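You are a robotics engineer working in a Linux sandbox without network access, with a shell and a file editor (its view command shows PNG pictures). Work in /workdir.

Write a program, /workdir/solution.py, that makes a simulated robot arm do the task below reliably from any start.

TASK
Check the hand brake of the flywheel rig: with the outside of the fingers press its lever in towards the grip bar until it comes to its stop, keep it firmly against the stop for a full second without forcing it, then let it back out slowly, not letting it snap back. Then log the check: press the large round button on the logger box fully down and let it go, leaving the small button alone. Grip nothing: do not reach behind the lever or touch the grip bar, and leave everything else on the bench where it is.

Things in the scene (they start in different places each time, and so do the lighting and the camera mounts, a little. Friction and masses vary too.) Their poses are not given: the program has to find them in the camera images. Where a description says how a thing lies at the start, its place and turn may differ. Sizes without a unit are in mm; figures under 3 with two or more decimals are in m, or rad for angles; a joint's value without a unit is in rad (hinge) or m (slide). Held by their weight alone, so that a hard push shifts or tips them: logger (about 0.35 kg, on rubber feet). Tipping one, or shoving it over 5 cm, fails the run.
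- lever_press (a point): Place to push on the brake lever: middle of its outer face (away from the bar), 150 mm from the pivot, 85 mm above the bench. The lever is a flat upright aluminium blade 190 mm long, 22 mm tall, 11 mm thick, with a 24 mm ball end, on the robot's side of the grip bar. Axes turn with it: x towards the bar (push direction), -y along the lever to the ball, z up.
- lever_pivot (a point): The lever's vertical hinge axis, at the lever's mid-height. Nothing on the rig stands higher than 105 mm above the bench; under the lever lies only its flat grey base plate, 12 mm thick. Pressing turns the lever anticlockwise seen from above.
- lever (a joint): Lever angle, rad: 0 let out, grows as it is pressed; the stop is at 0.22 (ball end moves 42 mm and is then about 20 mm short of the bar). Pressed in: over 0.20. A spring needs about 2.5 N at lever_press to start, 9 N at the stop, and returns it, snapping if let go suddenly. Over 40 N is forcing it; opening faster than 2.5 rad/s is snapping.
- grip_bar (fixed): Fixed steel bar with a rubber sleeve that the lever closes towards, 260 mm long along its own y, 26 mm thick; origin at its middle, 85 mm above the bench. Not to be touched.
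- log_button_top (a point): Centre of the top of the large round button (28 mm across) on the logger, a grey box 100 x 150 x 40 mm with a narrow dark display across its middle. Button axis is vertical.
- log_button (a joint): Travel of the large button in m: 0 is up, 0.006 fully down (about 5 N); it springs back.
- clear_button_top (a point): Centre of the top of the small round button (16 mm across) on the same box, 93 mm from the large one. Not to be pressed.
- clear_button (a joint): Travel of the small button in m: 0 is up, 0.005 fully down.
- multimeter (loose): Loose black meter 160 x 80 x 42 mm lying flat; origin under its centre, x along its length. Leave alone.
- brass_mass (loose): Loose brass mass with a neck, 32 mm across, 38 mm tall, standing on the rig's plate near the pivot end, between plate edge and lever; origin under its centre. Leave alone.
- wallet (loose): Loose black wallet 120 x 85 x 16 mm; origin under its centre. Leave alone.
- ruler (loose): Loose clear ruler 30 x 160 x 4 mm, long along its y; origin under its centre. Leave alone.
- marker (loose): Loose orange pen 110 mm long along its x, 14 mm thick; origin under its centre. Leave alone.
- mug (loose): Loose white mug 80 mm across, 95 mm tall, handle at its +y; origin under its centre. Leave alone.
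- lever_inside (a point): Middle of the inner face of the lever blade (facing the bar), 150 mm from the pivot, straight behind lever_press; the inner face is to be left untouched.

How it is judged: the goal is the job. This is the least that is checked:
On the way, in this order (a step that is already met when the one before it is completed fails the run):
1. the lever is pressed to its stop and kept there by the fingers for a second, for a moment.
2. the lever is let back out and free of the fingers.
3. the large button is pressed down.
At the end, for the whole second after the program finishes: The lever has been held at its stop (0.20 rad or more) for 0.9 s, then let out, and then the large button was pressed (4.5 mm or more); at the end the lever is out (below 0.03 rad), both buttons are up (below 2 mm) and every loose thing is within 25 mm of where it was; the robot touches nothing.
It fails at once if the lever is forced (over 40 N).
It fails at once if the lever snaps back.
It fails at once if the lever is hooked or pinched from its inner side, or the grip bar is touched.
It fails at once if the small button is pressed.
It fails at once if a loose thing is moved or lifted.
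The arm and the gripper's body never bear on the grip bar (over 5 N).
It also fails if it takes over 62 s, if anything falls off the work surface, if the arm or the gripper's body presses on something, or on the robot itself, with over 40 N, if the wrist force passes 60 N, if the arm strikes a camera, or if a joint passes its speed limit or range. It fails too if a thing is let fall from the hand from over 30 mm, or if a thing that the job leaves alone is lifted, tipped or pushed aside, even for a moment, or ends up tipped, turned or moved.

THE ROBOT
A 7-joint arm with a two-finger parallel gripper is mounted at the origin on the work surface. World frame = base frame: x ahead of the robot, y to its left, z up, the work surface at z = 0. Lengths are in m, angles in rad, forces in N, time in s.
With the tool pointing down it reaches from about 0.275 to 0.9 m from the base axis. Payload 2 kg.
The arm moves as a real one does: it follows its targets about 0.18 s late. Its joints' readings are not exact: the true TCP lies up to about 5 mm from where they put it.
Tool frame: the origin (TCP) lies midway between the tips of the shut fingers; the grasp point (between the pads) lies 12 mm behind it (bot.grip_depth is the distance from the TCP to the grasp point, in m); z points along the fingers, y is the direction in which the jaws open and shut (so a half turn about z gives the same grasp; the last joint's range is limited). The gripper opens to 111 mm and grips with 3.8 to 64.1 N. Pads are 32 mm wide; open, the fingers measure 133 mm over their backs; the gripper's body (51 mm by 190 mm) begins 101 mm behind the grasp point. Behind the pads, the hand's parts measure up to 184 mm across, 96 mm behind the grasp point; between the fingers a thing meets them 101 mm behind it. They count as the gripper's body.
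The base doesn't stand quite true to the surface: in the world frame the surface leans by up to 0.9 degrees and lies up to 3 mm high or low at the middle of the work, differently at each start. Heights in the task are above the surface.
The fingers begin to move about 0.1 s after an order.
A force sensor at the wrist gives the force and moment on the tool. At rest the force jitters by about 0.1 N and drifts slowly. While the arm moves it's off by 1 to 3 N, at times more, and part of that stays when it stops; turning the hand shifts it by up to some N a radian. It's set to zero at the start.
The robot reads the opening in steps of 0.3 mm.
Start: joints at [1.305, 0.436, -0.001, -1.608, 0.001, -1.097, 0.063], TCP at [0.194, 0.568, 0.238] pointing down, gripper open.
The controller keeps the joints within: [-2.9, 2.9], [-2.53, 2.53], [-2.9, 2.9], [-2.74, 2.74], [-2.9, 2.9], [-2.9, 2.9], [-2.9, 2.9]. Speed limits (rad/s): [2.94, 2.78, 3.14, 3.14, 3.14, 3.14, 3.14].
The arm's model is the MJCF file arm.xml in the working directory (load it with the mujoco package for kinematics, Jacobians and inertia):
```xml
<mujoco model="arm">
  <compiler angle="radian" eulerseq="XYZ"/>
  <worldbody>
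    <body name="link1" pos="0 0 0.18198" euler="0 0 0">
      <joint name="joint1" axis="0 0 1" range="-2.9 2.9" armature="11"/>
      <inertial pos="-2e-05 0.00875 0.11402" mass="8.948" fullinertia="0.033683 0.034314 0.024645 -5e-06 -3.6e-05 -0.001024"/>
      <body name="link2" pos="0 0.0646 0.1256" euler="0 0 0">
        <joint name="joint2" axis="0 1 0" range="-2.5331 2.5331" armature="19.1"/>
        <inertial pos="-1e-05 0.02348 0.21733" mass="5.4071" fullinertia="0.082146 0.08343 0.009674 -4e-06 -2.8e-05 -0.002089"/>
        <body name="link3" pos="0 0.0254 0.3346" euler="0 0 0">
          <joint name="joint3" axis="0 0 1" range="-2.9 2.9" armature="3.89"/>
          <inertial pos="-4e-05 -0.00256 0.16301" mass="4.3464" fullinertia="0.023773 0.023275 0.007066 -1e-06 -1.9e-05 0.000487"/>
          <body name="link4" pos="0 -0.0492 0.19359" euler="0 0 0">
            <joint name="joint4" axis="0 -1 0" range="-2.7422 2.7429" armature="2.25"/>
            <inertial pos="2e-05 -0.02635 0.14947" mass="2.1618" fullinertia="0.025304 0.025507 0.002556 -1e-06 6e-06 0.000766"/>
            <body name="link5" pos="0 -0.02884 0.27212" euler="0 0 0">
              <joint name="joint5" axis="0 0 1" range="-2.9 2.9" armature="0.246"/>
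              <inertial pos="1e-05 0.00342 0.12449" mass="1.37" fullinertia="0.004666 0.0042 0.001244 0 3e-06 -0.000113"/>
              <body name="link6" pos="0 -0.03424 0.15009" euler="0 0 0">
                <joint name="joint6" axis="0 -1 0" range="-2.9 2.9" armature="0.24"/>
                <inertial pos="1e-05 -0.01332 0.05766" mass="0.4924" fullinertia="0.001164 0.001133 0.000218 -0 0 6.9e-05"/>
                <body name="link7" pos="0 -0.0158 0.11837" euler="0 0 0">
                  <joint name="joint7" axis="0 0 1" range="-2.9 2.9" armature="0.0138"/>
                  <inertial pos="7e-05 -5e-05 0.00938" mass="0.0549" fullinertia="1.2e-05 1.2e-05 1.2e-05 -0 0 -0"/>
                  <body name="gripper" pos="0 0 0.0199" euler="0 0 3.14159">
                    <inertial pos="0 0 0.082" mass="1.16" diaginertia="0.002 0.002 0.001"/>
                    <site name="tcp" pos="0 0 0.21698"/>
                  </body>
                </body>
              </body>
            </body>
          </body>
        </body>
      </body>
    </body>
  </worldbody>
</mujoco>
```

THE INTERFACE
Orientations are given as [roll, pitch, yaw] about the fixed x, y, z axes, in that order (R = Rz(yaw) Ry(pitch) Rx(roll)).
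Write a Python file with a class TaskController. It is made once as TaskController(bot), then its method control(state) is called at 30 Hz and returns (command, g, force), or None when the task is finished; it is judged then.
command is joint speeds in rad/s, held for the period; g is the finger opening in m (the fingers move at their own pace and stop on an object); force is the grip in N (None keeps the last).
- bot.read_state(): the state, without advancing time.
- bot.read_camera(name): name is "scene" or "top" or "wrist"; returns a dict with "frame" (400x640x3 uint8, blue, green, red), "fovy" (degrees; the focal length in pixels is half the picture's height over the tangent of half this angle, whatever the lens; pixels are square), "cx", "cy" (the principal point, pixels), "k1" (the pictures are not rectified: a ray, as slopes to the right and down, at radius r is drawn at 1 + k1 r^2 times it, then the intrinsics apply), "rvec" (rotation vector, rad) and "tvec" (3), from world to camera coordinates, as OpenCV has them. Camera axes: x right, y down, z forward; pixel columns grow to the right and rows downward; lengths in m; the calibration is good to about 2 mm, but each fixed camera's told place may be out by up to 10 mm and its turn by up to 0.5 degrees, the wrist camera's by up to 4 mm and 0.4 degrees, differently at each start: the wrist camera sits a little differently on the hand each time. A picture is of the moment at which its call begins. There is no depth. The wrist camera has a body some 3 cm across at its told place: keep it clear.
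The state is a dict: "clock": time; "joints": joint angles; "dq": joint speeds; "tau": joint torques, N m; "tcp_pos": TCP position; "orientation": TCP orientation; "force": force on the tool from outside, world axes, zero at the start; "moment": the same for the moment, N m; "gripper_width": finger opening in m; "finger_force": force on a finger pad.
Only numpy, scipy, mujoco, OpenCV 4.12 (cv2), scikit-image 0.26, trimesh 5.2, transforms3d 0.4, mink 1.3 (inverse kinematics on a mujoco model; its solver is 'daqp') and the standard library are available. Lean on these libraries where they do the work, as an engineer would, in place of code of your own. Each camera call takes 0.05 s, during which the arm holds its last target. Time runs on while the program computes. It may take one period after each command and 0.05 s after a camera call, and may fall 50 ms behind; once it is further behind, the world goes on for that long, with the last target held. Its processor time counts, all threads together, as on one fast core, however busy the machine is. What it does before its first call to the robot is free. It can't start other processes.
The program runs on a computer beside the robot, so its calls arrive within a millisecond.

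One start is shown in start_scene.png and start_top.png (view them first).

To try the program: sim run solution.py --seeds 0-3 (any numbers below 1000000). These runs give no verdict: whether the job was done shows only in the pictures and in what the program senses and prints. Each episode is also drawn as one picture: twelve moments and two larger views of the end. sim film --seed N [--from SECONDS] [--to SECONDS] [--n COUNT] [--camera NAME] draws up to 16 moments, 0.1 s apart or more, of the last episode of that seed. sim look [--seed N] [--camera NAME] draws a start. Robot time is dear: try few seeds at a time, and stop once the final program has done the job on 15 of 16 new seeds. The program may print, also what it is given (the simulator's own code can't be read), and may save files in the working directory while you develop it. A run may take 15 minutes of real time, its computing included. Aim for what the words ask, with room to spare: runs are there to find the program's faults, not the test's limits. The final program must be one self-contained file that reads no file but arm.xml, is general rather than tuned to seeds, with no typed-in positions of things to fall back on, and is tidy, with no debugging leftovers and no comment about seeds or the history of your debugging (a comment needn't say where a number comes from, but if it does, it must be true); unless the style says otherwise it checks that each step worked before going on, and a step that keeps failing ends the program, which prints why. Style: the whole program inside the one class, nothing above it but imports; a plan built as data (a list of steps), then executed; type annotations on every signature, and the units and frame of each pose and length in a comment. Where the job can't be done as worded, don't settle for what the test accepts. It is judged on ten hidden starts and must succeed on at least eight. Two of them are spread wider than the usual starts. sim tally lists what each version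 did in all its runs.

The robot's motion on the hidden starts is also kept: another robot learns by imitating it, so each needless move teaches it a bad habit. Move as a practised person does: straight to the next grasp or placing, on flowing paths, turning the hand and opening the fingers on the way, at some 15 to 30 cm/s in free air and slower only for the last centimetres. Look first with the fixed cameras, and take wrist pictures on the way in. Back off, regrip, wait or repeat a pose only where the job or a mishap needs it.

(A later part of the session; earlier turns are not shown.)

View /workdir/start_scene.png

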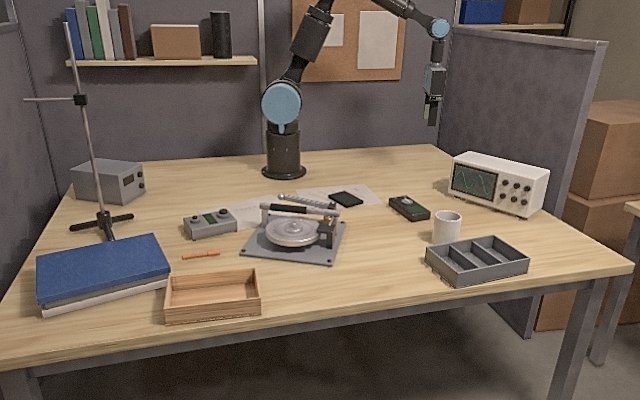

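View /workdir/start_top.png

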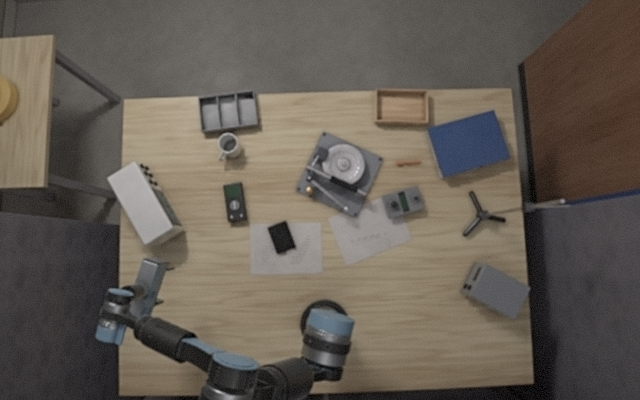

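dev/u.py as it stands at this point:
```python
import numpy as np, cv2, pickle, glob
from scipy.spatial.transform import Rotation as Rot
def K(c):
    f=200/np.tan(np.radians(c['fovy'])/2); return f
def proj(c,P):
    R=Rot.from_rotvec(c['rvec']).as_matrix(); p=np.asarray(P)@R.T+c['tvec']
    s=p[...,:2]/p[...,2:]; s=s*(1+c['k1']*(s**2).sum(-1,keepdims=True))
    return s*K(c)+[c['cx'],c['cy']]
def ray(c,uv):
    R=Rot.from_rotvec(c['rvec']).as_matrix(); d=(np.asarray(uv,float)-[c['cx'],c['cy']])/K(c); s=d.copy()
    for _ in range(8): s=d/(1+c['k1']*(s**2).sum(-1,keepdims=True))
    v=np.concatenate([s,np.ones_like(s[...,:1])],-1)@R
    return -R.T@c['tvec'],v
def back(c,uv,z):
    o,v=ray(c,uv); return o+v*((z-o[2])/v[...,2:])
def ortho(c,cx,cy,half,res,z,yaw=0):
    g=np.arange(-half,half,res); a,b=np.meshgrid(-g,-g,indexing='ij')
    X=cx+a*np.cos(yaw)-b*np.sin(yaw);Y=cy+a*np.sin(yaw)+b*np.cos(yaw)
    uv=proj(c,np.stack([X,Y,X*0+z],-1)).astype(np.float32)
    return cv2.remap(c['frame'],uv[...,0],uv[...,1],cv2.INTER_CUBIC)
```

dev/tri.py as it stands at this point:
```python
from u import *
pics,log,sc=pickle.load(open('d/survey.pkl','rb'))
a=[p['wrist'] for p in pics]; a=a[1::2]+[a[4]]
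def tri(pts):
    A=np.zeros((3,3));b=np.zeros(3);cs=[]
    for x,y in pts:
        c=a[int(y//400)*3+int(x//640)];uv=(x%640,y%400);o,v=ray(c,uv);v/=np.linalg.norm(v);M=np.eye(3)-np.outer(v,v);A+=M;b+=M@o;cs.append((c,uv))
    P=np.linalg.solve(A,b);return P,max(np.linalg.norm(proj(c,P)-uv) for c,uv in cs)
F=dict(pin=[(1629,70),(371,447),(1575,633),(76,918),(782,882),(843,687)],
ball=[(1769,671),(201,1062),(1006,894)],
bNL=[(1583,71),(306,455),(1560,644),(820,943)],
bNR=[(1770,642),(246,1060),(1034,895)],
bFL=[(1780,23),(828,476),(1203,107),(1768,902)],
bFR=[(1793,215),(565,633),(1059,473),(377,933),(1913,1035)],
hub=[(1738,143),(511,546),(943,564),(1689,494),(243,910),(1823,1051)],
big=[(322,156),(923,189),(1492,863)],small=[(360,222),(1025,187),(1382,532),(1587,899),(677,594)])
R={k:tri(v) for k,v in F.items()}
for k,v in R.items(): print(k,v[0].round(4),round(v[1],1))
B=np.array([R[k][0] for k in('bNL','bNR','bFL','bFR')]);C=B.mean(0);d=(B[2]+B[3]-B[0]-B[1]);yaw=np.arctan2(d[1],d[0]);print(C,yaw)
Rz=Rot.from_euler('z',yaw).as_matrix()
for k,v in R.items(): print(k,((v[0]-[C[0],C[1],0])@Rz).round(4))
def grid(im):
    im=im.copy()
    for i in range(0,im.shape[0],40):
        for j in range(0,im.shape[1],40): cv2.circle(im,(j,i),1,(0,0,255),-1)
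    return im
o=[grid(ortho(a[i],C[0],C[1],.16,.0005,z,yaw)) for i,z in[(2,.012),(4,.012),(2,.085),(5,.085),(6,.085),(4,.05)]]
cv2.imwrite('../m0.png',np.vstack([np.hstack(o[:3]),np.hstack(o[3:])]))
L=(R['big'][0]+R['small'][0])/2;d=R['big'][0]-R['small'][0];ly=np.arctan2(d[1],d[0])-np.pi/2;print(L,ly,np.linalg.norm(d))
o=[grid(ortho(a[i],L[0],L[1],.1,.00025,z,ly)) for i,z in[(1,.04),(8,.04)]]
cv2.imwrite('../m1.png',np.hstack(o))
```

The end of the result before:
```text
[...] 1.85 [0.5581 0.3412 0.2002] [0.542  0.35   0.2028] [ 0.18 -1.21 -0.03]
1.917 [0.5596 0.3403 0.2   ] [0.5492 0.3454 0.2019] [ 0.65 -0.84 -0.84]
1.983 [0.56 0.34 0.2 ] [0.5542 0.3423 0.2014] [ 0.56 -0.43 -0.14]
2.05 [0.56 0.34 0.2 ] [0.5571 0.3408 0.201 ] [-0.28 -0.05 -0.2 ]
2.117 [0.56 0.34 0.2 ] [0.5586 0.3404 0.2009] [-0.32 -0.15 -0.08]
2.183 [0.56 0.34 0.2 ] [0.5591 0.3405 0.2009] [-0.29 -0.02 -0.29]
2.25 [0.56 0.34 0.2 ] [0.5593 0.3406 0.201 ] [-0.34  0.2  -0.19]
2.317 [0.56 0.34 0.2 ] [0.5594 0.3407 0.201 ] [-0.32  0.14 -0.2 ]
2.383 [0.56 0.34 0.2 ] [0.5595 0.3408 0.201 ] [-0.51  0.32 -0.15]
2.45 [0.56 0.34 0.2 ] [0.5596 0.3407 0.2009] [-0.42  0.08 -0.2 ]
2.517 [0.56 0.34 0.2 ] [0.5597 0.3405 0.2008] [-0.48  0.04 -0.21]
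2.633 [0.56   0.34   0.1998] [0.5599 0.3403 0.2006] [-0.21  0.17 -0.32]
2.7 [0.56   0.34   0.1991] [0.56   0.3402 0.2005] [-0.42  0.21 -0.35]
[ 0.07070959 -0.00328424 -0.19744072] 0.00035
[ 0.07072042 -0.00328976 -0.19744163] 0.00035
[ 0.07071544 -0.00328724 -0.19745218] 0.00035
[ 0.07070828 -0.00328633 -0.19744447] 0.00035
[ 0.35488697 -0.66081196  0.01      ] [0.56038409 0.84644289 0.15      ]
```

```bash
cd /workdir; cat > solution.py <<'E'
from collections import deque
from typing import Any, Callable, Generator, Iterator, NamedTuple, Optional

import cv2
import mink
import mujoco
import numpy as np
from scipy.interpolate import BPoly
from scipy.spatial.transform import Rotation


class TaskController:
    """Checks the flywheel rig's hand brake, then logs the check on the logger box.

    Units: m, rad, s, N. A pose is [x, y, z, yaw] in the world frame.
    Hand pose: the TCP, fingers pointing down, yaw the heading of the tool's x axis.
    Rig frame: on the bench under the plate's middle, x from the lever to the bar, z up.
    Logger frame: on the bench under the box's middle, y to the large button, z up.
    """

    class StepFailed(Exception):
        """A step could not be done; the message says why."""

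    class Part(NamedTuple):
        """An upright prism of one colour."""
        outline: np.ndarray  # (n, 2) x, y in m, in the thing's frame
        bottom: float  # m above the bench
        top: float  # m above the bench
        colour: tuple  # blue, green, red

    class Search(NamedTuple):
        """One pass of a search around a guessed pose."""
        cell: float  # m per pixel of the rectified picture
        reach: float  # m searched each way along world x and y
        axis: int  # the pose entry that is also varied: 2 for z, 3 for yaw
        offsets: np.ndarray  # evenly spaced values added to that entry, m or rad

    DT = 1 / 30  # s

    # Lever, m and rad
    PIVOT = np.array([-0.080, 0.100, 0.0])  # rig frame
    LEVER_REST = -0.26  # yaw of the let-out lever's push direction, rig frame
    LEVER_STOP = 0.22  # turn from let out to the stop
    PRESS_RADIUS = 0.150  # from the pivot, along the blade
    TOUCH_OFFSET = 0.0175  # from the blade's mid-plane to the TCP when a finger's back touches it
    PRESS_HEIGHT = 0.072  # TCP above the bench: the fingers then cover the blade's height
    STANDOFF = 0.018  # gap between the fingers and the blade before and after pressing

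    # Large button, m
    BUTTON_TOP = np.array([0.0, 0.0465, 0.057])  # logger frame
    BUTTON_TRAVEL = 0.006
    HOVER = 0.014  # TCP above the button where the slow approach begins

    # Vision
    MATCH_PLANE = 0.04  # m, world z of the plane onto which pictures are rectified
    BENCH_COLOUR = (120, 155, 185)
    HAND_IN_PICTURE = np.array([[0, 284], [215, 274], [288, 274], [303, 204], [351, 204], [367, 274],
                                [440, 274], [640, 284], [640, 400], [0, 400]])  # px, fingers shut

    def __init__(self, bot: Any) -> None:
        cv2.setNumThreads(1)
        self.bot = bot
        self.shapes = {"rig": self.rig_shape(), "logger": self.logger_shape()}

    # ---------------------------------------------------------------- shapes

    @classmethod
    def box(cls, x: tuple, y: tuple, z: tuple, colour: tuple) -> Part:
        """A block spanning the (low, high) ranges x, y, z: m, in the thing's frame."""
        return cls.Part(np.array([[x[0], y[0]], [x[1], y[0]], [x[1], y[1]], [x[0], y[1]]]), *z, colour)

    @classmethod
    def disc(cls, x: float, y: float, radius: float, z: tuple, colour: tuple) -> Part:
        """An upright cylinder at x, y spanning the (low, high) range z: m, in the thing's frame."""
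        around = np.linspace(0, 2 * np.pi, 24, endpoint=False)
        return cls.Part(np.c_[x + radius * np.cos(around), y + radius * np.sin(around)], *z, colour)

    @classmethod
    def rig_shape(cls) -> list:
        """The rig's parts whose look does not depend on reflections, lowest first: m, rig frame."""
        grey, steel, dark, black = (110,) * 3, (165,) * 3, (65,) * 3, (40,) * 3
        return [
            cls.box((-0.14, 0.14), (-0.14, 0.14), (0.0, 0.012), grey),
            *[cls.disc(x, y, 0.006, (0.012, 0.016), dark) for x in (-0.128, 0.128) for y in (-0.128, 0.128)],
            cls.disc(0.035, 0.0, 0.086, (0.044, 0.046), steel),
            cls.box((0.011, 0.059), (0.076, 0.123), (0.012, 0.074), dark),
            cls.box((-0.054, -0.032), (-0.130, 0.130), (0.085, 0.086), steel),
            cls.box((-0.056, -0.030), (-0.102, 0.022), (0.085, 0.086), black),
            cls.box((-0.093, -0.050), (0.089, 0.111), (0.070, 0.100), dark),
        ]

    @classmethod
    def logger_shape(cls) -> list:
        """The logger's parts, lowest first: m, logger frame."""
        grey, dark, green = (120,) * 3, (65,) * 3, (52, 68, 52)
        return [
            cls.box((-0.05, 0.05), (-0.075, 0.075), (0.038, 0.040), grey),
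            cls.box((-0.043, 0.043), (-0.014, 0.014), (0.040, 0.040), dark),
            cls.box((-0.030, 0.030), (-0.012, 0.012), (0.040, 0.040), green),
            cls.disc(0.0, cls.BUTTON_TOP[1], 0.014, (0.048, cls.BUTTON_TOP[2]), dark),
            cls.disc(0.0, -cls.BUTTON_TOP[1], 0.008, (0.048, cls.BUTTON_TOP[2]), dark),
        ]

    @staticmethod
    def to_world(pose: np.ndarray, points: np.ndarray) -> np.ndarray:
        """World coordinates (m) of points (m) given in the frame that lies at pose."""
        c, s = np.cos(pose[3]), np.sin(pose[3])
        return points @ np.array([[c, s, 0], [-s, c, 0], [0, 0, 1]]) + pose[:3]

    # ---------------------------------------------------------------- vision

    @staticmethod
    def edges(image: np.ndarray) -> np.ndarray:
        """Directions of the brightness and wood-versus-grey edges, scaled to a length below 1."""
        image = cv2.GaussianBlur(image.astype(np.float32) + 10, (0, 0), 1.0)
        blue, green, red = cv2.split(cv2.log(image))
        channels = []
        for shade, faint in ((green, 0.35), (red - blue, 0.25)):
            gx, gy = cv2.Sobel(shade, cv2.CV_32F, 1, 0), cv2.Sobel(shade, cv2.CV_32F, 0, 1)
            length = np.sqrt(gx * gx + gy * gy + faint ** 2)
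            channels += [gx / length, gy / length]
        return cv2.merge(channels)

    def rectify(self, picture: dict, centre: np.ndarray, half: int, cell: float) -> tuple:
        """The picture's edges on MATCH_PLANE, and where that plane is in view.

        Both span half cells (of cell m) each way from centre (m, world); columns run along x, rows along y.
        """
        focal = picture["frame"].shape[0] / 2 / np.tan(np.radians(picture["fovy"]) / 2)
        lens = np.array([[focal, 0, picture["cx"]], [0, focal, picture["cy"]], [0, 0, 1]])
        grid_to_world = np.array([[cell, 0, centre[0] - half * cell],
                                  [0, cell, centre[1] - half * cell],
                                  [0, 0, self.MATCH_PLANE]])
        grid_to_camera = cv2.Rodrigues(picture["rvec"])[0] @ grid_to_world
        grid_to_camera[:, 2] += picture["tvec"]
        maps = cv2.initUndistortRectifyMap(lens, np.array([picture["k1"], 0, 0, 0]), np.linalg.inv(grid_to_camera),
                                           np.eye(3), (2 * half + 1,) * 2, cv2.CV_32FC1)
        seen = cv2.erode(cv2.remap(picture["clear"], *maps, cv2.INTER_NEAREST), np.ones((5, 5), np.uint8))
        flat = cv2.remap(picture["frame"], *maps, cv2.INTER_LINEAR, borderMode=cv2.BORDER_REPLICATE)
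        return self.edges(flat) * seen[..., None], seen

    def draw(self, shape: list, pose: np.ndarray, eye: np.ndarray, half: int, cell: float) -> np.ndarray:
        """The edges that rectify() would give around a thing at pose, seen from eye (m, world)."""
        fine, bits = 3, 4
        size = 2 * half + 1
        canvas = cv2.merge([np.full((size * fine,) * 2, value, np.uint8) for value in self.BENCH_COLOUR])
        for part in shape:
            corners = np.vstack([np.insert(part.outline, 2, z, axis=1) for z in (part.bottom, part.top)])
            rays = self.to_world(pose, corners) - eye
            on_plane = eye[:2] + rays[:, :2] * (self.MATCH_PLANE - eye[2]) / rays[:, 2:]
            pixels = ((on_plane - pose[:2]) / cell + half + 0.5) * fine - 0.5
            hull = cv2.convexHull(np.round(pixels * 2 ** bits).astype(np.int32))
            cv2.fillConvexPoly(canvas, hull, part.colour, shift=bits)
        return self.edges(cv2.resize(canvas, (size, size), interpolation=cv2.INTER_AREA))

    @staticmethod
    def peak(values: np.ndarray) -> float:
        """The index of the largest value, refined by a parabola through its neighbours."""
        i = int(np.argmax(values))
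        if i in (0, len(values) - 1):
            return float(i)
        before, top, after = values[i - 1:i + 2]
        return i + 0.5 * (after - before) / (2 * top - before - after)

    def fit(self, picture: dict, name: str, pose: np.ndarray, searches: tuple) -> Generator[None, None, tuple]:
        """Fits a thing's shape to a picture, from a guessed pose (world), pausing after each trial.

        Returns the pose (world) and a score: 1 if every edge of the shape is matched, 0 if none is.
        """
        shape = self.shapes[name]
        eye = -cv2.Rodrigues(picture["rvec"])[0].T @ picture["tvec"]  # m, world
        radius = np.linalg.norm(shape[0].outline, axis=1).max() + 0.015  # m
        for search in searches:
            half, margin = int(radius / search.cell), int(search.reach / search.cell)
            found, _ = self.rectify(picture, pose, half + margin, search.cell)
            scores = []
            for offset in search.offsets:
                expected = self.draw(shape, pose + offset * np.eye(4)[search.axis], eye, half, search.cell)
                scores.append(cv2.matchTemplate(found, expected, cv2.TM_CCORR) / np.sum(expected ** 2))
                yield
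            tops = np.array([score.max() for score in scores])
            best = scores[int(np.argmax(tops))]
            row, column = np.unravel_index(np.argmax(best), best.shape)
            pose = pose.copy()
            pose[:2] += (np.array([self.peak(best[row]), self.peak(best[:, column])]) - margin) * search.cell
            pose[search.axis] += np.interp(self.peak(tops), np.arange(len(tops)), search.offsets)
        return pose, float(tops.max())
E
cd dev; cat > t1.py <<'E'
import sys,time; sys.path.insert(0,'..')
from u import *
from solution import TaskController as T
t=T(None); S=T.Search
def run(g):
    try:
        while 1: next(g)
    except StopIteration as e: return e.value
def overlay(c,name,pose,im,s=1):
    for p in t.shapes[name]:
        uv=proj(c,t.to_world(pose,np.insert(p.outline,2,p.top,axis=1)))
        cv2.polylines(im,[(((uv+.5)*s-.5)*16).astype(np.int32)],True,(0,0,255),1,cv2.LINE_AA,4)
if __name__=='__main__':
  d=pickle.load(open(sorted(glob.glob('d/start*'))[-1],'rb'));c=d['top'];c['clear']=np.ones((400,640),np.uint8)
  out=[];res=[]
  for i in range(120):
    c['frame']=cv2.imread(f'top/{i}.png');t0=time.time()
    r,rs=run(t.fit(c,'rig',np.array([.55,0,0,0]),(S(.007,.55,3,np.linspace(-1.5,1.5,21)),S(.004,.02,3,np.linspace(-.12,.12,7)))))
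    l,ls=run(t.fit(c,'logger',np.array([.55,0,0,0]),(S(.006,.6,3,np.linspace(-1.5,1.5,16)),)))
    fl=[run(t.fit(c,'logger',l+[0,0,0,a],(S(.003,.015,3,np.linspace(-.18,.18,7)),))) for a in (0,np.pi)]
    l,ls=max(fl,key=lambda x:x[1])
    res.append([*r,rs,*l,ls,fl[0][1]-fl[1][1],time.time()-t0])
    im=cv2.resize(c['frame'],None,fx=1,fy=1);overlay(c,'rig',r,im);overlay(c,'logger',l,im);out.append(im[100:270,180:470])
  res=np.array(res);np.set_printoptions(precision=3,suppress=True,linewidth=150);print(np.percentile(res,[0,2,10,50,90,100],axis=0))
  for k in range(2): cv2.imwrite(f'../m{k}.png',np.vstack([np.hstack(out[k*60+r*6:k*60+r*6+6]) for r in range(10)]))
E
python t1.py
```

View /workdir/m0.png

```text
[[ 0.543 -0.159  0.    -0.733  0.649  0.352 -0.485  0.    -0.748  0.499 -0.006  1.686]
 [ 0.55  -0.141  0.    -0.664  0.678  0.378 -0.481  0.    -0.694  0.549 -0.     1.693]
 [ 0.576 -0.104  0.    -0.482  0.719  0.41  -0.403  0.    -0.452  0.608  0.003  1.717]
 [ 0.656 -0.014  0.    -0.023  0.783  0.486 -0.001  0.     0.029  0.693  0.014  1.862]
 [ 0.725  0.091  0.     0.368  0.841  0.587  0.401  0.     0.537  0.805  0.022  2.791]
 [ 0.757  0.195  0.     0.878  0.89   0.647  0.458  0.     3.819  0.841  0.035  3.354]]
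```

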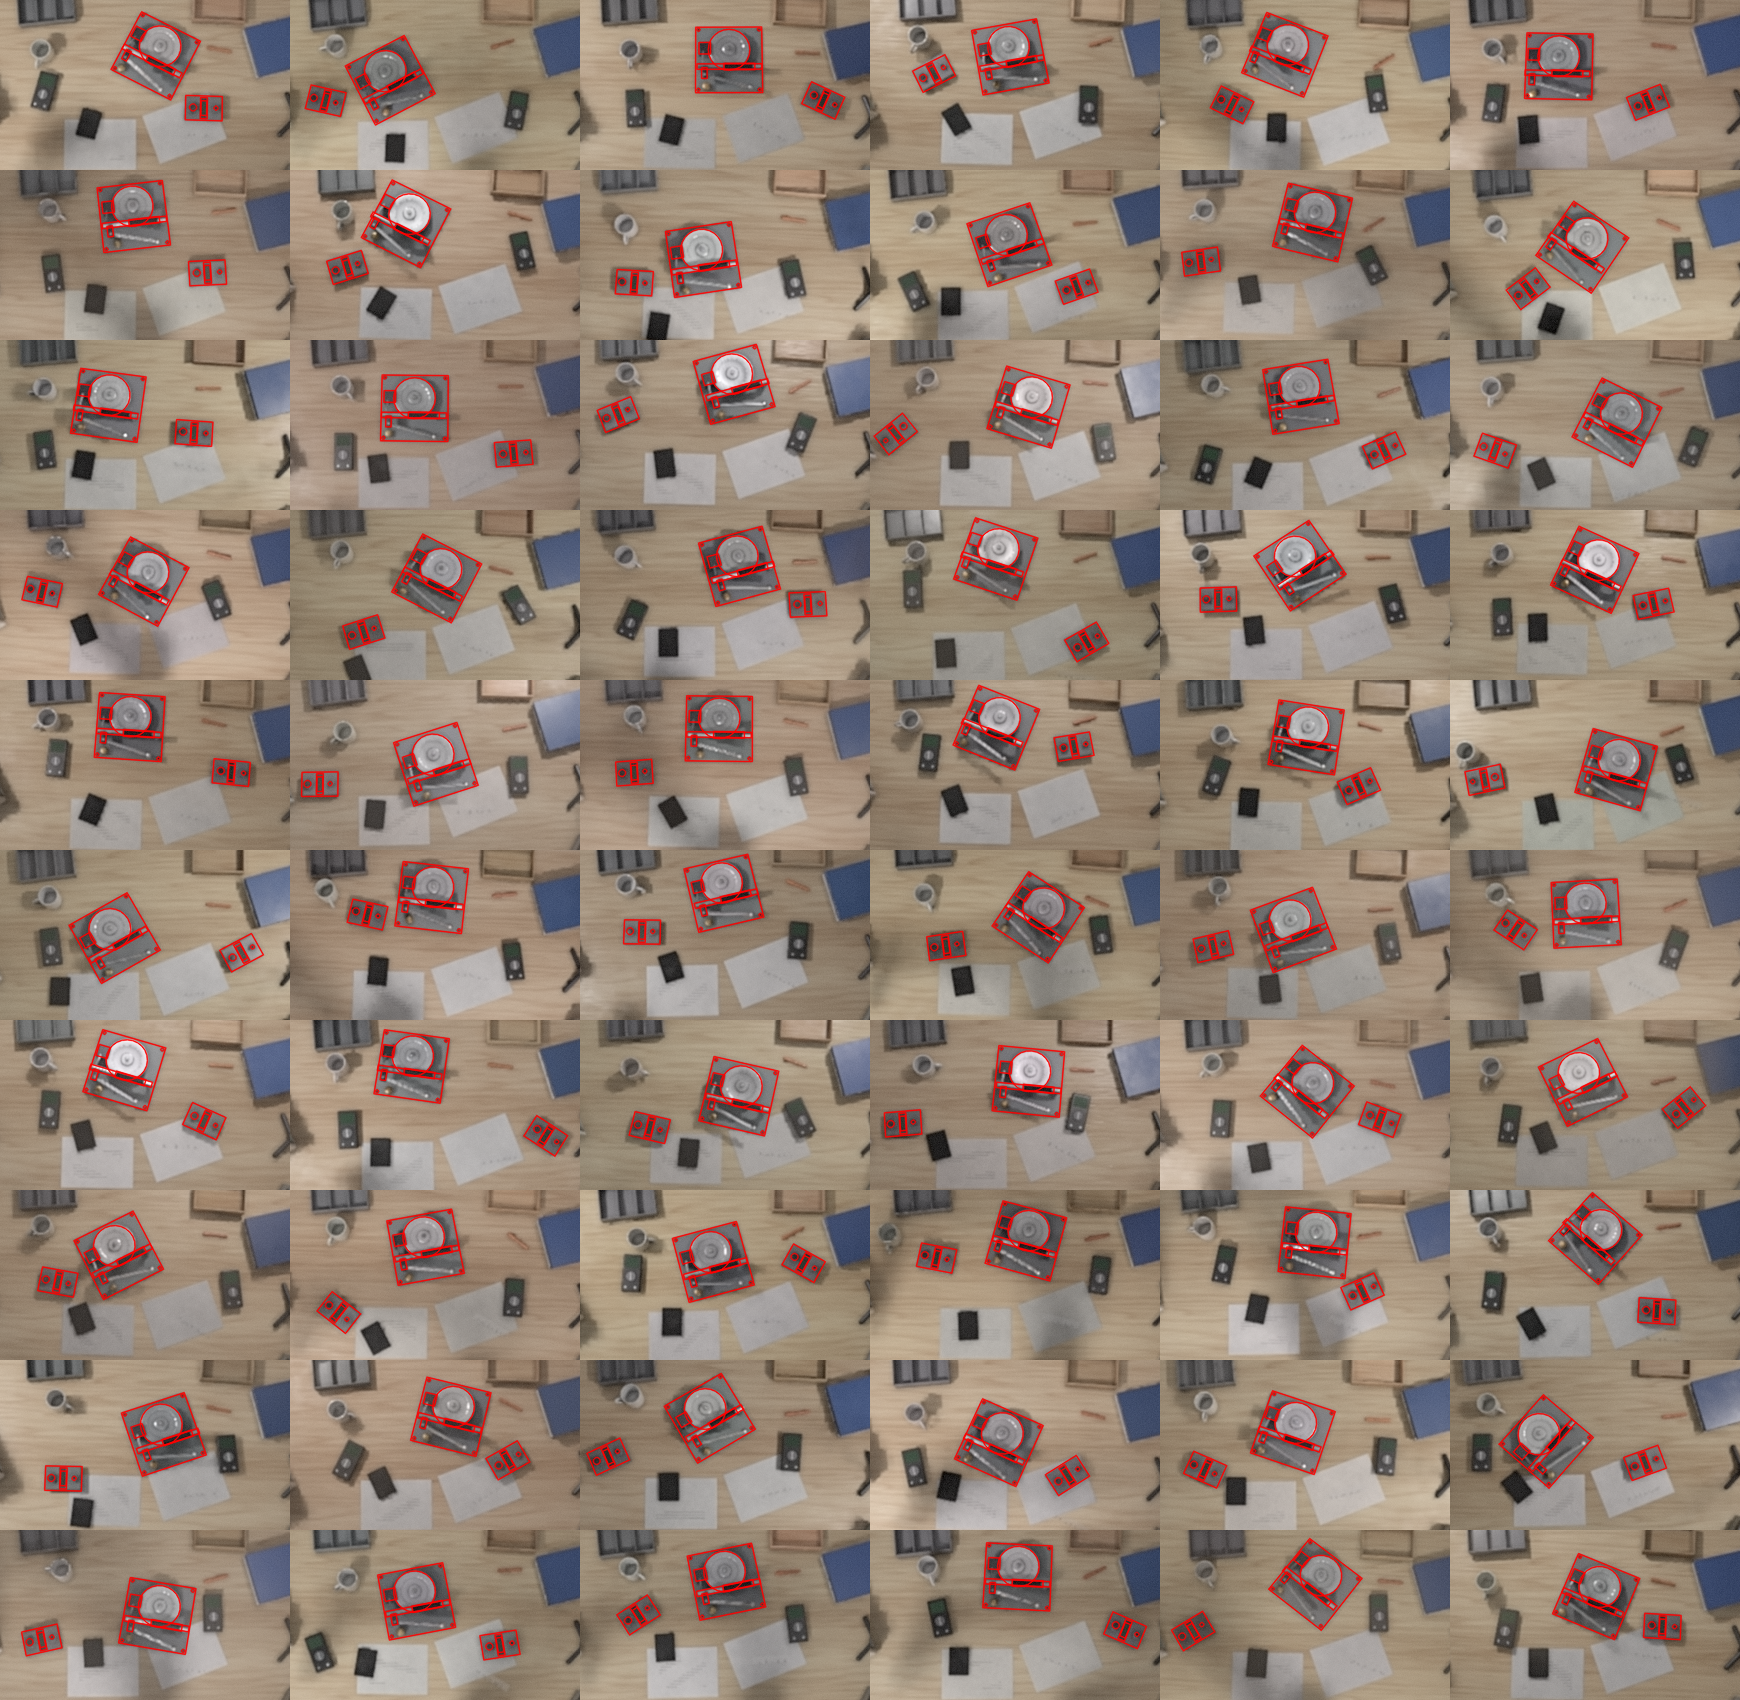

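```bash
cd /workdir/dev; cat > t2.py <<'E'
from t1 import *
import scipy.fft as F
cv2.setNumThreads(1)
a=np.random.rand(230,230,4).astype('f');b=np.random.rand(40,40,4).astype('f')
def tm(f,n=20):
    t0=time.process_time()
    for _ in range(n): f()
    return round((time.process_time()-t0)/n*1e3,2)
for a,b in((a,b),(a[:190,:190].copy(),a[:176,:176].copy())):
  print(tm(lambda:cv2.matchTemplate(a,b,cv2.TM_CCORR)))
  A,B=cv2.split(a),cv2.split(b)
  print(tm(lambda:sum(cv2.matchTemplate(x,y,cv2.TM_CCORR) for x,y in zip(A,B))))
  s=[F.next_fast_len(a.shape[0],True)]*2;fa=F.rfft2(np.array(A),s);B=np.array(B)
  print(tm(lambda:F.irfft2((fa*F.rfft2(B,s).conj()).sum(0),s)))
print(tm(lambda:t.draw(t.shapes['rig'],np.array([.6,0,0,0]),np.array([.5,0,.4]),100,.002)),tm(lambda:t.draw(t.shapes['rig'],np.array([.6,0,0,0]),np.array([.5,0,.4]),30,.007)))
E
python t2.py
```

```text
53.1
3.91
4.71
38.58
31.06
1.36
4.83 1.43
```

```bash
cd /workdir; python - <<'E'
s=open('solution.py').read()
s=s.replace("from scipy.interpolate","from scipy import fft\nfrom scipy.interpolate")
s=s.replace("return cv2.merge(channels)","return np.array(channels)")
s=s.replace("self.edges(flat) * seen[..., None], seen","self.edges(flat) * seen, seen")
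s=s.replace("""            found, _ = self.rectify(picture, pose, half + margin, search.cell)
""","""            found, seen = self.rectify(picture, pose, half + margin, search.cell)
            size = (fft.next_fast_len(len(seen), real=True),) * 2
            spectrum = fft.rfft2(found, size)
""")
s=s.replace("""                scores.append(cv2.matchTemplate(found, expected, cv2.TM_CCORR) / np.sum(expected ** 2))
""","""                overlap = fft.irfft2((spectrum * fft.rfft2(expected, size).conj()).sum(axis=0), size)
                scores.append(overlap[:2 * margin + 1, :2 * margin + 1] / np.sum(expected ** 2))
""")
open('solution.py','w').write(s)
E
cd dev; cat > t3.py <<'E'
from t1 import *
np.set_printoptions(precision=4,suppress=True,linewidth=170)
d=pickle.load(open(sorted(glob.glob('d/start*'))[-1],'rb'));c=d['top'];c['clear']=np.ones((400,640),np.uint8)
def dark(c,l):
    o=[]
    g=np.mgrid[-12:13:2,-12:13:2].reshape(2,-1).T*1e-3;g=g[np.hypot(*g.T)<=.0125];g=np.c_[g,0*g[:,0]]
    for sg in(1,-1):
        uv=proj(c,t.to_world(l,g+t.BUTTON_TOP*[1,sg,1])).astype('f');o.append(np.log(cv2.remap(c['frame'],uv[None,:,0],uv[None,:,1],1)[...,1]+10.).mean())
    return o[1]-o[0]
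res=[]
for i in range(120):
    c['frame']=cv2.imread(f'top/{i}.png');t0=time.process_time();c['clear'][:]=1
    r,rs=run(t.fit(c,'rig',np.array([.55,0,0,0]),(S(.008,.45,3,np.linspace(-1.5,1.5,19)),S(.004,.02,3,np.linspace(-.12,.12,5)))))
    G=(S(.006,.6,3,np.linspace(-1.47,1.47,16)),S(.003,.015,3,np.linspace(-.16,.16,5)))
    l,ls=run(t.fit(c,'logger',np.array([.55,0,0,0]),G));T_=time.process_time()-t0
    s1=run(t.fit(c,'logger',np.array([.55,0,0,0]),G[:1]))[1]
    cv2.circle(c['clear'],proj(c,l[:3]).astype(int),22,0,-1)
    l2,s2=run(t.fit(c,'logger',np.array([.55,0,0,0]),G[:1]))
    res.append([*r,rs,*l,ls,dark(c,l),s1,s1-s2,T_])
    if s1-s2<.08: print(i,s1,s2,l,l2)
print(np.percentile(res,[0,2,10,50,90,100],axis=0))
pics,log,sc=pickle.load(open('d/survey.pkl','rb'))
W=(S(.004,.045,3,np.linspace(-.09,.09,4)),S(.002,.008,2,np.linspace(-.016,.016,5)),S(.002,.006,3,np.linspace(-.03,.03,4)))
for name,g in(('rig',[.68,.005,0,.25]),('logger',[.56,.36,0,.48])):
  for i,p in enumerate(pics):
    c=p['wrist'];c['clear']=cv2.fillPoly(np.ones((400,640),np.uint8),[t.HAND_IN_PICTURE],0);t0=time.process_time()
    r,s=run(t.fit(c,name,np.array(g),W));print(name,i,r,round(s,2),round(time.process_time()-t0,3),dark(c,r) if name=='logger' else '',p['state']['tcp_pos'])
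E
python t3.py 2>&1 | grep -v Warn
```

```text
16 0.6962395906448364 0.6514894962310791 [ 0.4503 -0.3553  0.      0.3967] [0.4058 0.3633 0.     1.269 ]
29 0.6101268529891968 0.5608762502670288 [0.5015 0.4193 0.     0.2195] [ 0.5657 -0.3867  0.     -1.2723]
46 0.6478633880615234 0.5971439480781555 [ 0.4877 -0.268   0.      0.4042] [0.608  0.2966 0.     1.3293]
53 0.682937741279602 0.6188908219337463 [ 0.4823 -0.2376  0.      0.3332] [ 0.5345  0.4376  0.     -1.47  ]
84 0.5963695049285889 0.567223846912384 [ 0.4266 -0.2991  0.     -0.0092] [0.5341 0.3424 0.     1.2355]
96 0.6398957967758179 0.5679448843002319 [ 0.4437  0.4261  0.     -0.114 ] [ 0.4137 -0.4998  0.      1.2481]
[[ 0.543  -0.1593  0.     -0.7328  0.6532  0.3523 -0.4852  0.     -0.7473  0.4991 -0.1617  0.5964  0.0291  0.1557]
 [ 0.5495 -0.141   0.     -0.6633  0.6779  0.3783 -0.481   0.     -0.6935  0.5465 -0.016   0.6376  0.0498  0.1592]
 [ 0.5763 -0.1039  0.     -0.4842  0.7187  0.4102 -0.4031  0.     -0.4546  0.6088  0.0872  0.6876  0.1248  0.1667]
 [ 0.6555 -0.0146  0.     -0.0228  0.7813  0.4857 -0.0005  0.      0.0127  0.6932  0.1736  0.7714  0.2429  0.1957]
 [ 0.7255  0.0909  0.      0.3669  0.8413  0.5872  0.4015  0.      0.4757  0.8069  0.262   0.8765  0.3496  0.3967]
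 [ 0.7565  0.195   0.      0.8756  0.8878  0.6468  0.4582  0.      0.8217  0.8424  0.3898  0.9172  0.4102  0.4176]]
rig 0 [ 0.7012  0.063  -0.016   0.37  ] 0.0 0.101  [0.3209 0.4901 0.2269]
rig 1 [0.6928 0.0587 0.0031 0.31  ] 0.0 0.1  [0.5597 0.3405 0.2008]
rig 2 [ 0.6665  0.0157 -0.016   0.1734] 0.06 0.101  [0.5607 0.3404 0.1787]
rig 3 [0.661  0.0252 0.0041 0.1999] 0.19 0.13  [0.5602 0.3401 0.1206]
rig 4 [0.6628 0.0227 0.0005 0.2087] 0.33 0.148  [0.5538 0.2126 0.1545]
rig 5 [0.6605 0.0229 0.0088 0.2137] 0.62 0.119  [ 0.54   -0.0296  0.2202]
rig 6 [0.6606 0.0227 0.0081 0.2127] 0.62 0.168  [ 0.5385 -0.0299  0.2037]
rig 7 [0.6615 0.0228 0.006  0.2091] 0.5 0.183  [ 0.5303 -0.0301  0.1407]
rig 8 [0.6619 0.0227 0.0065 0.2139] 0.54 0.161  [ 0.575  -0.0201  0.1473]
rig 9 [0.662  0.0235 0.0072 0.2169] 0.54 0.191  [ 0.6601 -0.      0.1606]
rig 10 [0.662  0.0232 0.0062 0.2212] 0.57 0.208  [0.6391 0.0207 0.1547]
rig 11 [0.6621 0.0233 0.0025 0.2138] 0.48 0.212  [0.5803 0.0794 0.1402]
rig 12 [0.6624 0.0236 0.0061 0.216 ] 0.62 0.195  [0.6198 0.031  0.1588]
rig 13 [0.6619 0.0229 0.0053 0.2262] 0.58 0.187  [ 0.72   -0.0994  0.2009]
rig 14 [0.6618 0.0227 0.0048 0.2208] 0.46 0.111  [ 0.6266 -0.0838  0.1864]
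rig 15 [0.6593 0.0218 0.0073 0.2039] 0.29 0.101  [ 0.4502 -0.0502  0.1601]
logger 0 [ 0.5854  0.339  -0.0048  0.54  ] 0.45 0.033 0.02765318661142757 [0.3209 0.4901 0.2269]
logger 1 [0.5806 0.3433 0.0038 0.54  ] 0.58 0.035 0.2037938178517864 [0.5597 0.3405 0.2008]
logger 2 [0.5809 0.3434 0.0009 0.54  ] 0.62 0.032 0.19277177897986064 [0.5607 0.3404 0.1787]
logger 3 [0.5805 0.3433 0.0013 0.5292] 0.65 0.033 0.16543977469153326 [0.5602 0.3401 0.1206]
logger 4 [0.5805 0.3422 0.0067 0.5301] 0.65 0.033 0.22233960958148113 [0.5538 0.2126 0.1545]
logger 5 [ 0.502  0.302 -0.016  0.36 ] 0.0 0.033 0.0 [ 0.54   -0.0296  0.2202]
logger 6 [ 0.502  0.302 -0.016  0.36 ] 0.0 0.032 0.0 [ 0.5385 -0.0299  0.2037]
logger 7 [ 0.502  0.302 -0.016  0.36 ] 0.0 0.035 0.0 [ 0.5303 -0.0301  0.1407]
logger 8 [ 0.5174  0.302  -0.016   0.455 ] 0.0 0.035 0.0 [ 0.575  -0.0201  0.1473]
logger 9 [0.5792 0.3468 0.0046 0.5221] 0.28 0.033 2.02119122871668 [ 0.6601 -0.      0.1606]
logger 10 [0.5796 0.3464 0.0045 0.5251] 0.34 0.046 2.0435439145654355 [0.6391 0.0207 0.1547]
logger 11 [0.5805 0.3458 0.0045 0.54  ] 0.51 0.041 0.21903408399274227 [0.5803 0.0794 0.1402]
logger 12 [0.5802 0.3453 0.0052 0.5341] 0.37 0.032 2.0932656506694656 [0.6198 0.031  0.1588]
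logger 13 [ 0.5705  0.3102 -0.0119  0.5787] 0.06 0.032 0.0 [ 0.72   -0.0994  0.2009]
logger 14 [ 0.5688  0.3105 -0.016   0.54  ] 0.12 0.031 2.250270267204308 [ 0.6266 -0.0838  0.1864]
logger 15 [ 0.5771  0.3212 -0.0069  0.5385] 0.14 0.029 0.4435581684697367 [ 0.4502 -0.0502  0.1601]
```

```bash
cd /workdir; sed -i 's/for shade, faint in ((green, 0.35), (red - blue, 0.25)):/for shade, faint in ((green, 0.35), (red - blue, 0.25), (2 * green - red - blue, 0.5)):/' solution.py; cd dev; cat > t4.py <<'E'
from t1 import *
np.set_printoptions(precision=3,suppress=True,linewidth=170)
d=pickle.load(open(sorted(glob.glob('d/start*'))[-1],'rb'));c=d['top'];c['clear']=np.ones((400,640),np.uint8)
res=[];ims=[]
for i in range(120):
    c['frame']=cv2.imread(f'top/{i}.png');t0=time.process_time();c['clear'][:]=1
    r,rs=run(t.fit(c,'rig',np.array([.55,0,0,0]),(S(.008,.45,3,np.linspace(-1.5,1.5,19)),S(.004,.02,3,np.linspace(-.12,.12,5)))))
    G=(S(.005,.55,3,np.linspace(-1.47,1.47,16)),S(.003,.015,3,np.linspace(-.16,.16,5)))
    l,s1=run(t.fit(c,'logger',np.array([.55,0,0,0]),G[:1]))
    l,ls=run(t.fit(c,'logger',l,G[1:]));T_=time.process_time()-t0
    lf,lfs=run(t.fit(c,'logger',l+[0,0,0,np.pi],G[1:]))
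    cv2.circle(c['clear'],proj(c,l[:3]).astype(int),22,0,-1)
    l2,s2=run(t.fit(c,'logger',np.array([.55,0,0,0]),G[:1]))
    res.append([*r,rs,*l,ls,ls-lfs,s1,s1-s2,T_]);ims.append(ortho(c,l[0],l[1],.1,.001,.04,l[3]))
    if s1-s2<.1: print(i,s1,s2,l,l2)
res=np.array(res);print(np.percentile(res,[0,2,10,50,90,100],axis=0))
o=np.argsort(res[:,10])[:18];print(o,res[o,10]);o=list(o)+list(np.argsort(res[:,12])[:6])
cv2.imwrite('../m0.png',np.vstack([np.hstack([ims[j] for j in o[r*6:r*6+6]]) for r in range(4)]))
E
python t4.py
```

View /workdir/m0.png

```text
[[ 0.543 -0.159  0.    -0.733  0.644  0.352 -0.485  0.    -0.752  0.489 -0.01   0.558  0.108  0.241]
 [ 0.55  -0.141  0.    -0.664  0.669  0.379 -0.481  0.    -0.694  0.534 -0.001  0.588  0.143  0.251]
 [ 0.576 -0.104  0.    -0.484  0.708  0.41  -0.403  0.    -0.452  0.585  0.002  0.646  0.204  0.258]
 [ 0.656 -0.015  0.    -0.023  0.772  0.486 -0.001  0.     0.012  0.673  0.011  0.728  0.308  0.273]
 [ 0.725  0.091  0.     0.367  0.831  0.587  0.401  0.     0.48   0.783  0.019  0.84   0.41   0.532]
 [ 0.756  0.195  0.     0.876  0.878  0.647  0.458  0.     0.824  0.825  0.029  0.891  0.462  0.554]]
[76 21 29 69 78  3 60 95 25 39 72 15 84 46 16 28 36 80] [-0.01  -0.002 -0.001 -0.001 -0.001 -0.001 -0.001 -0.    -0.     0.001  0.001  0.002  0.002  0.002  0.003  0.003  0.003  0.003]
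```

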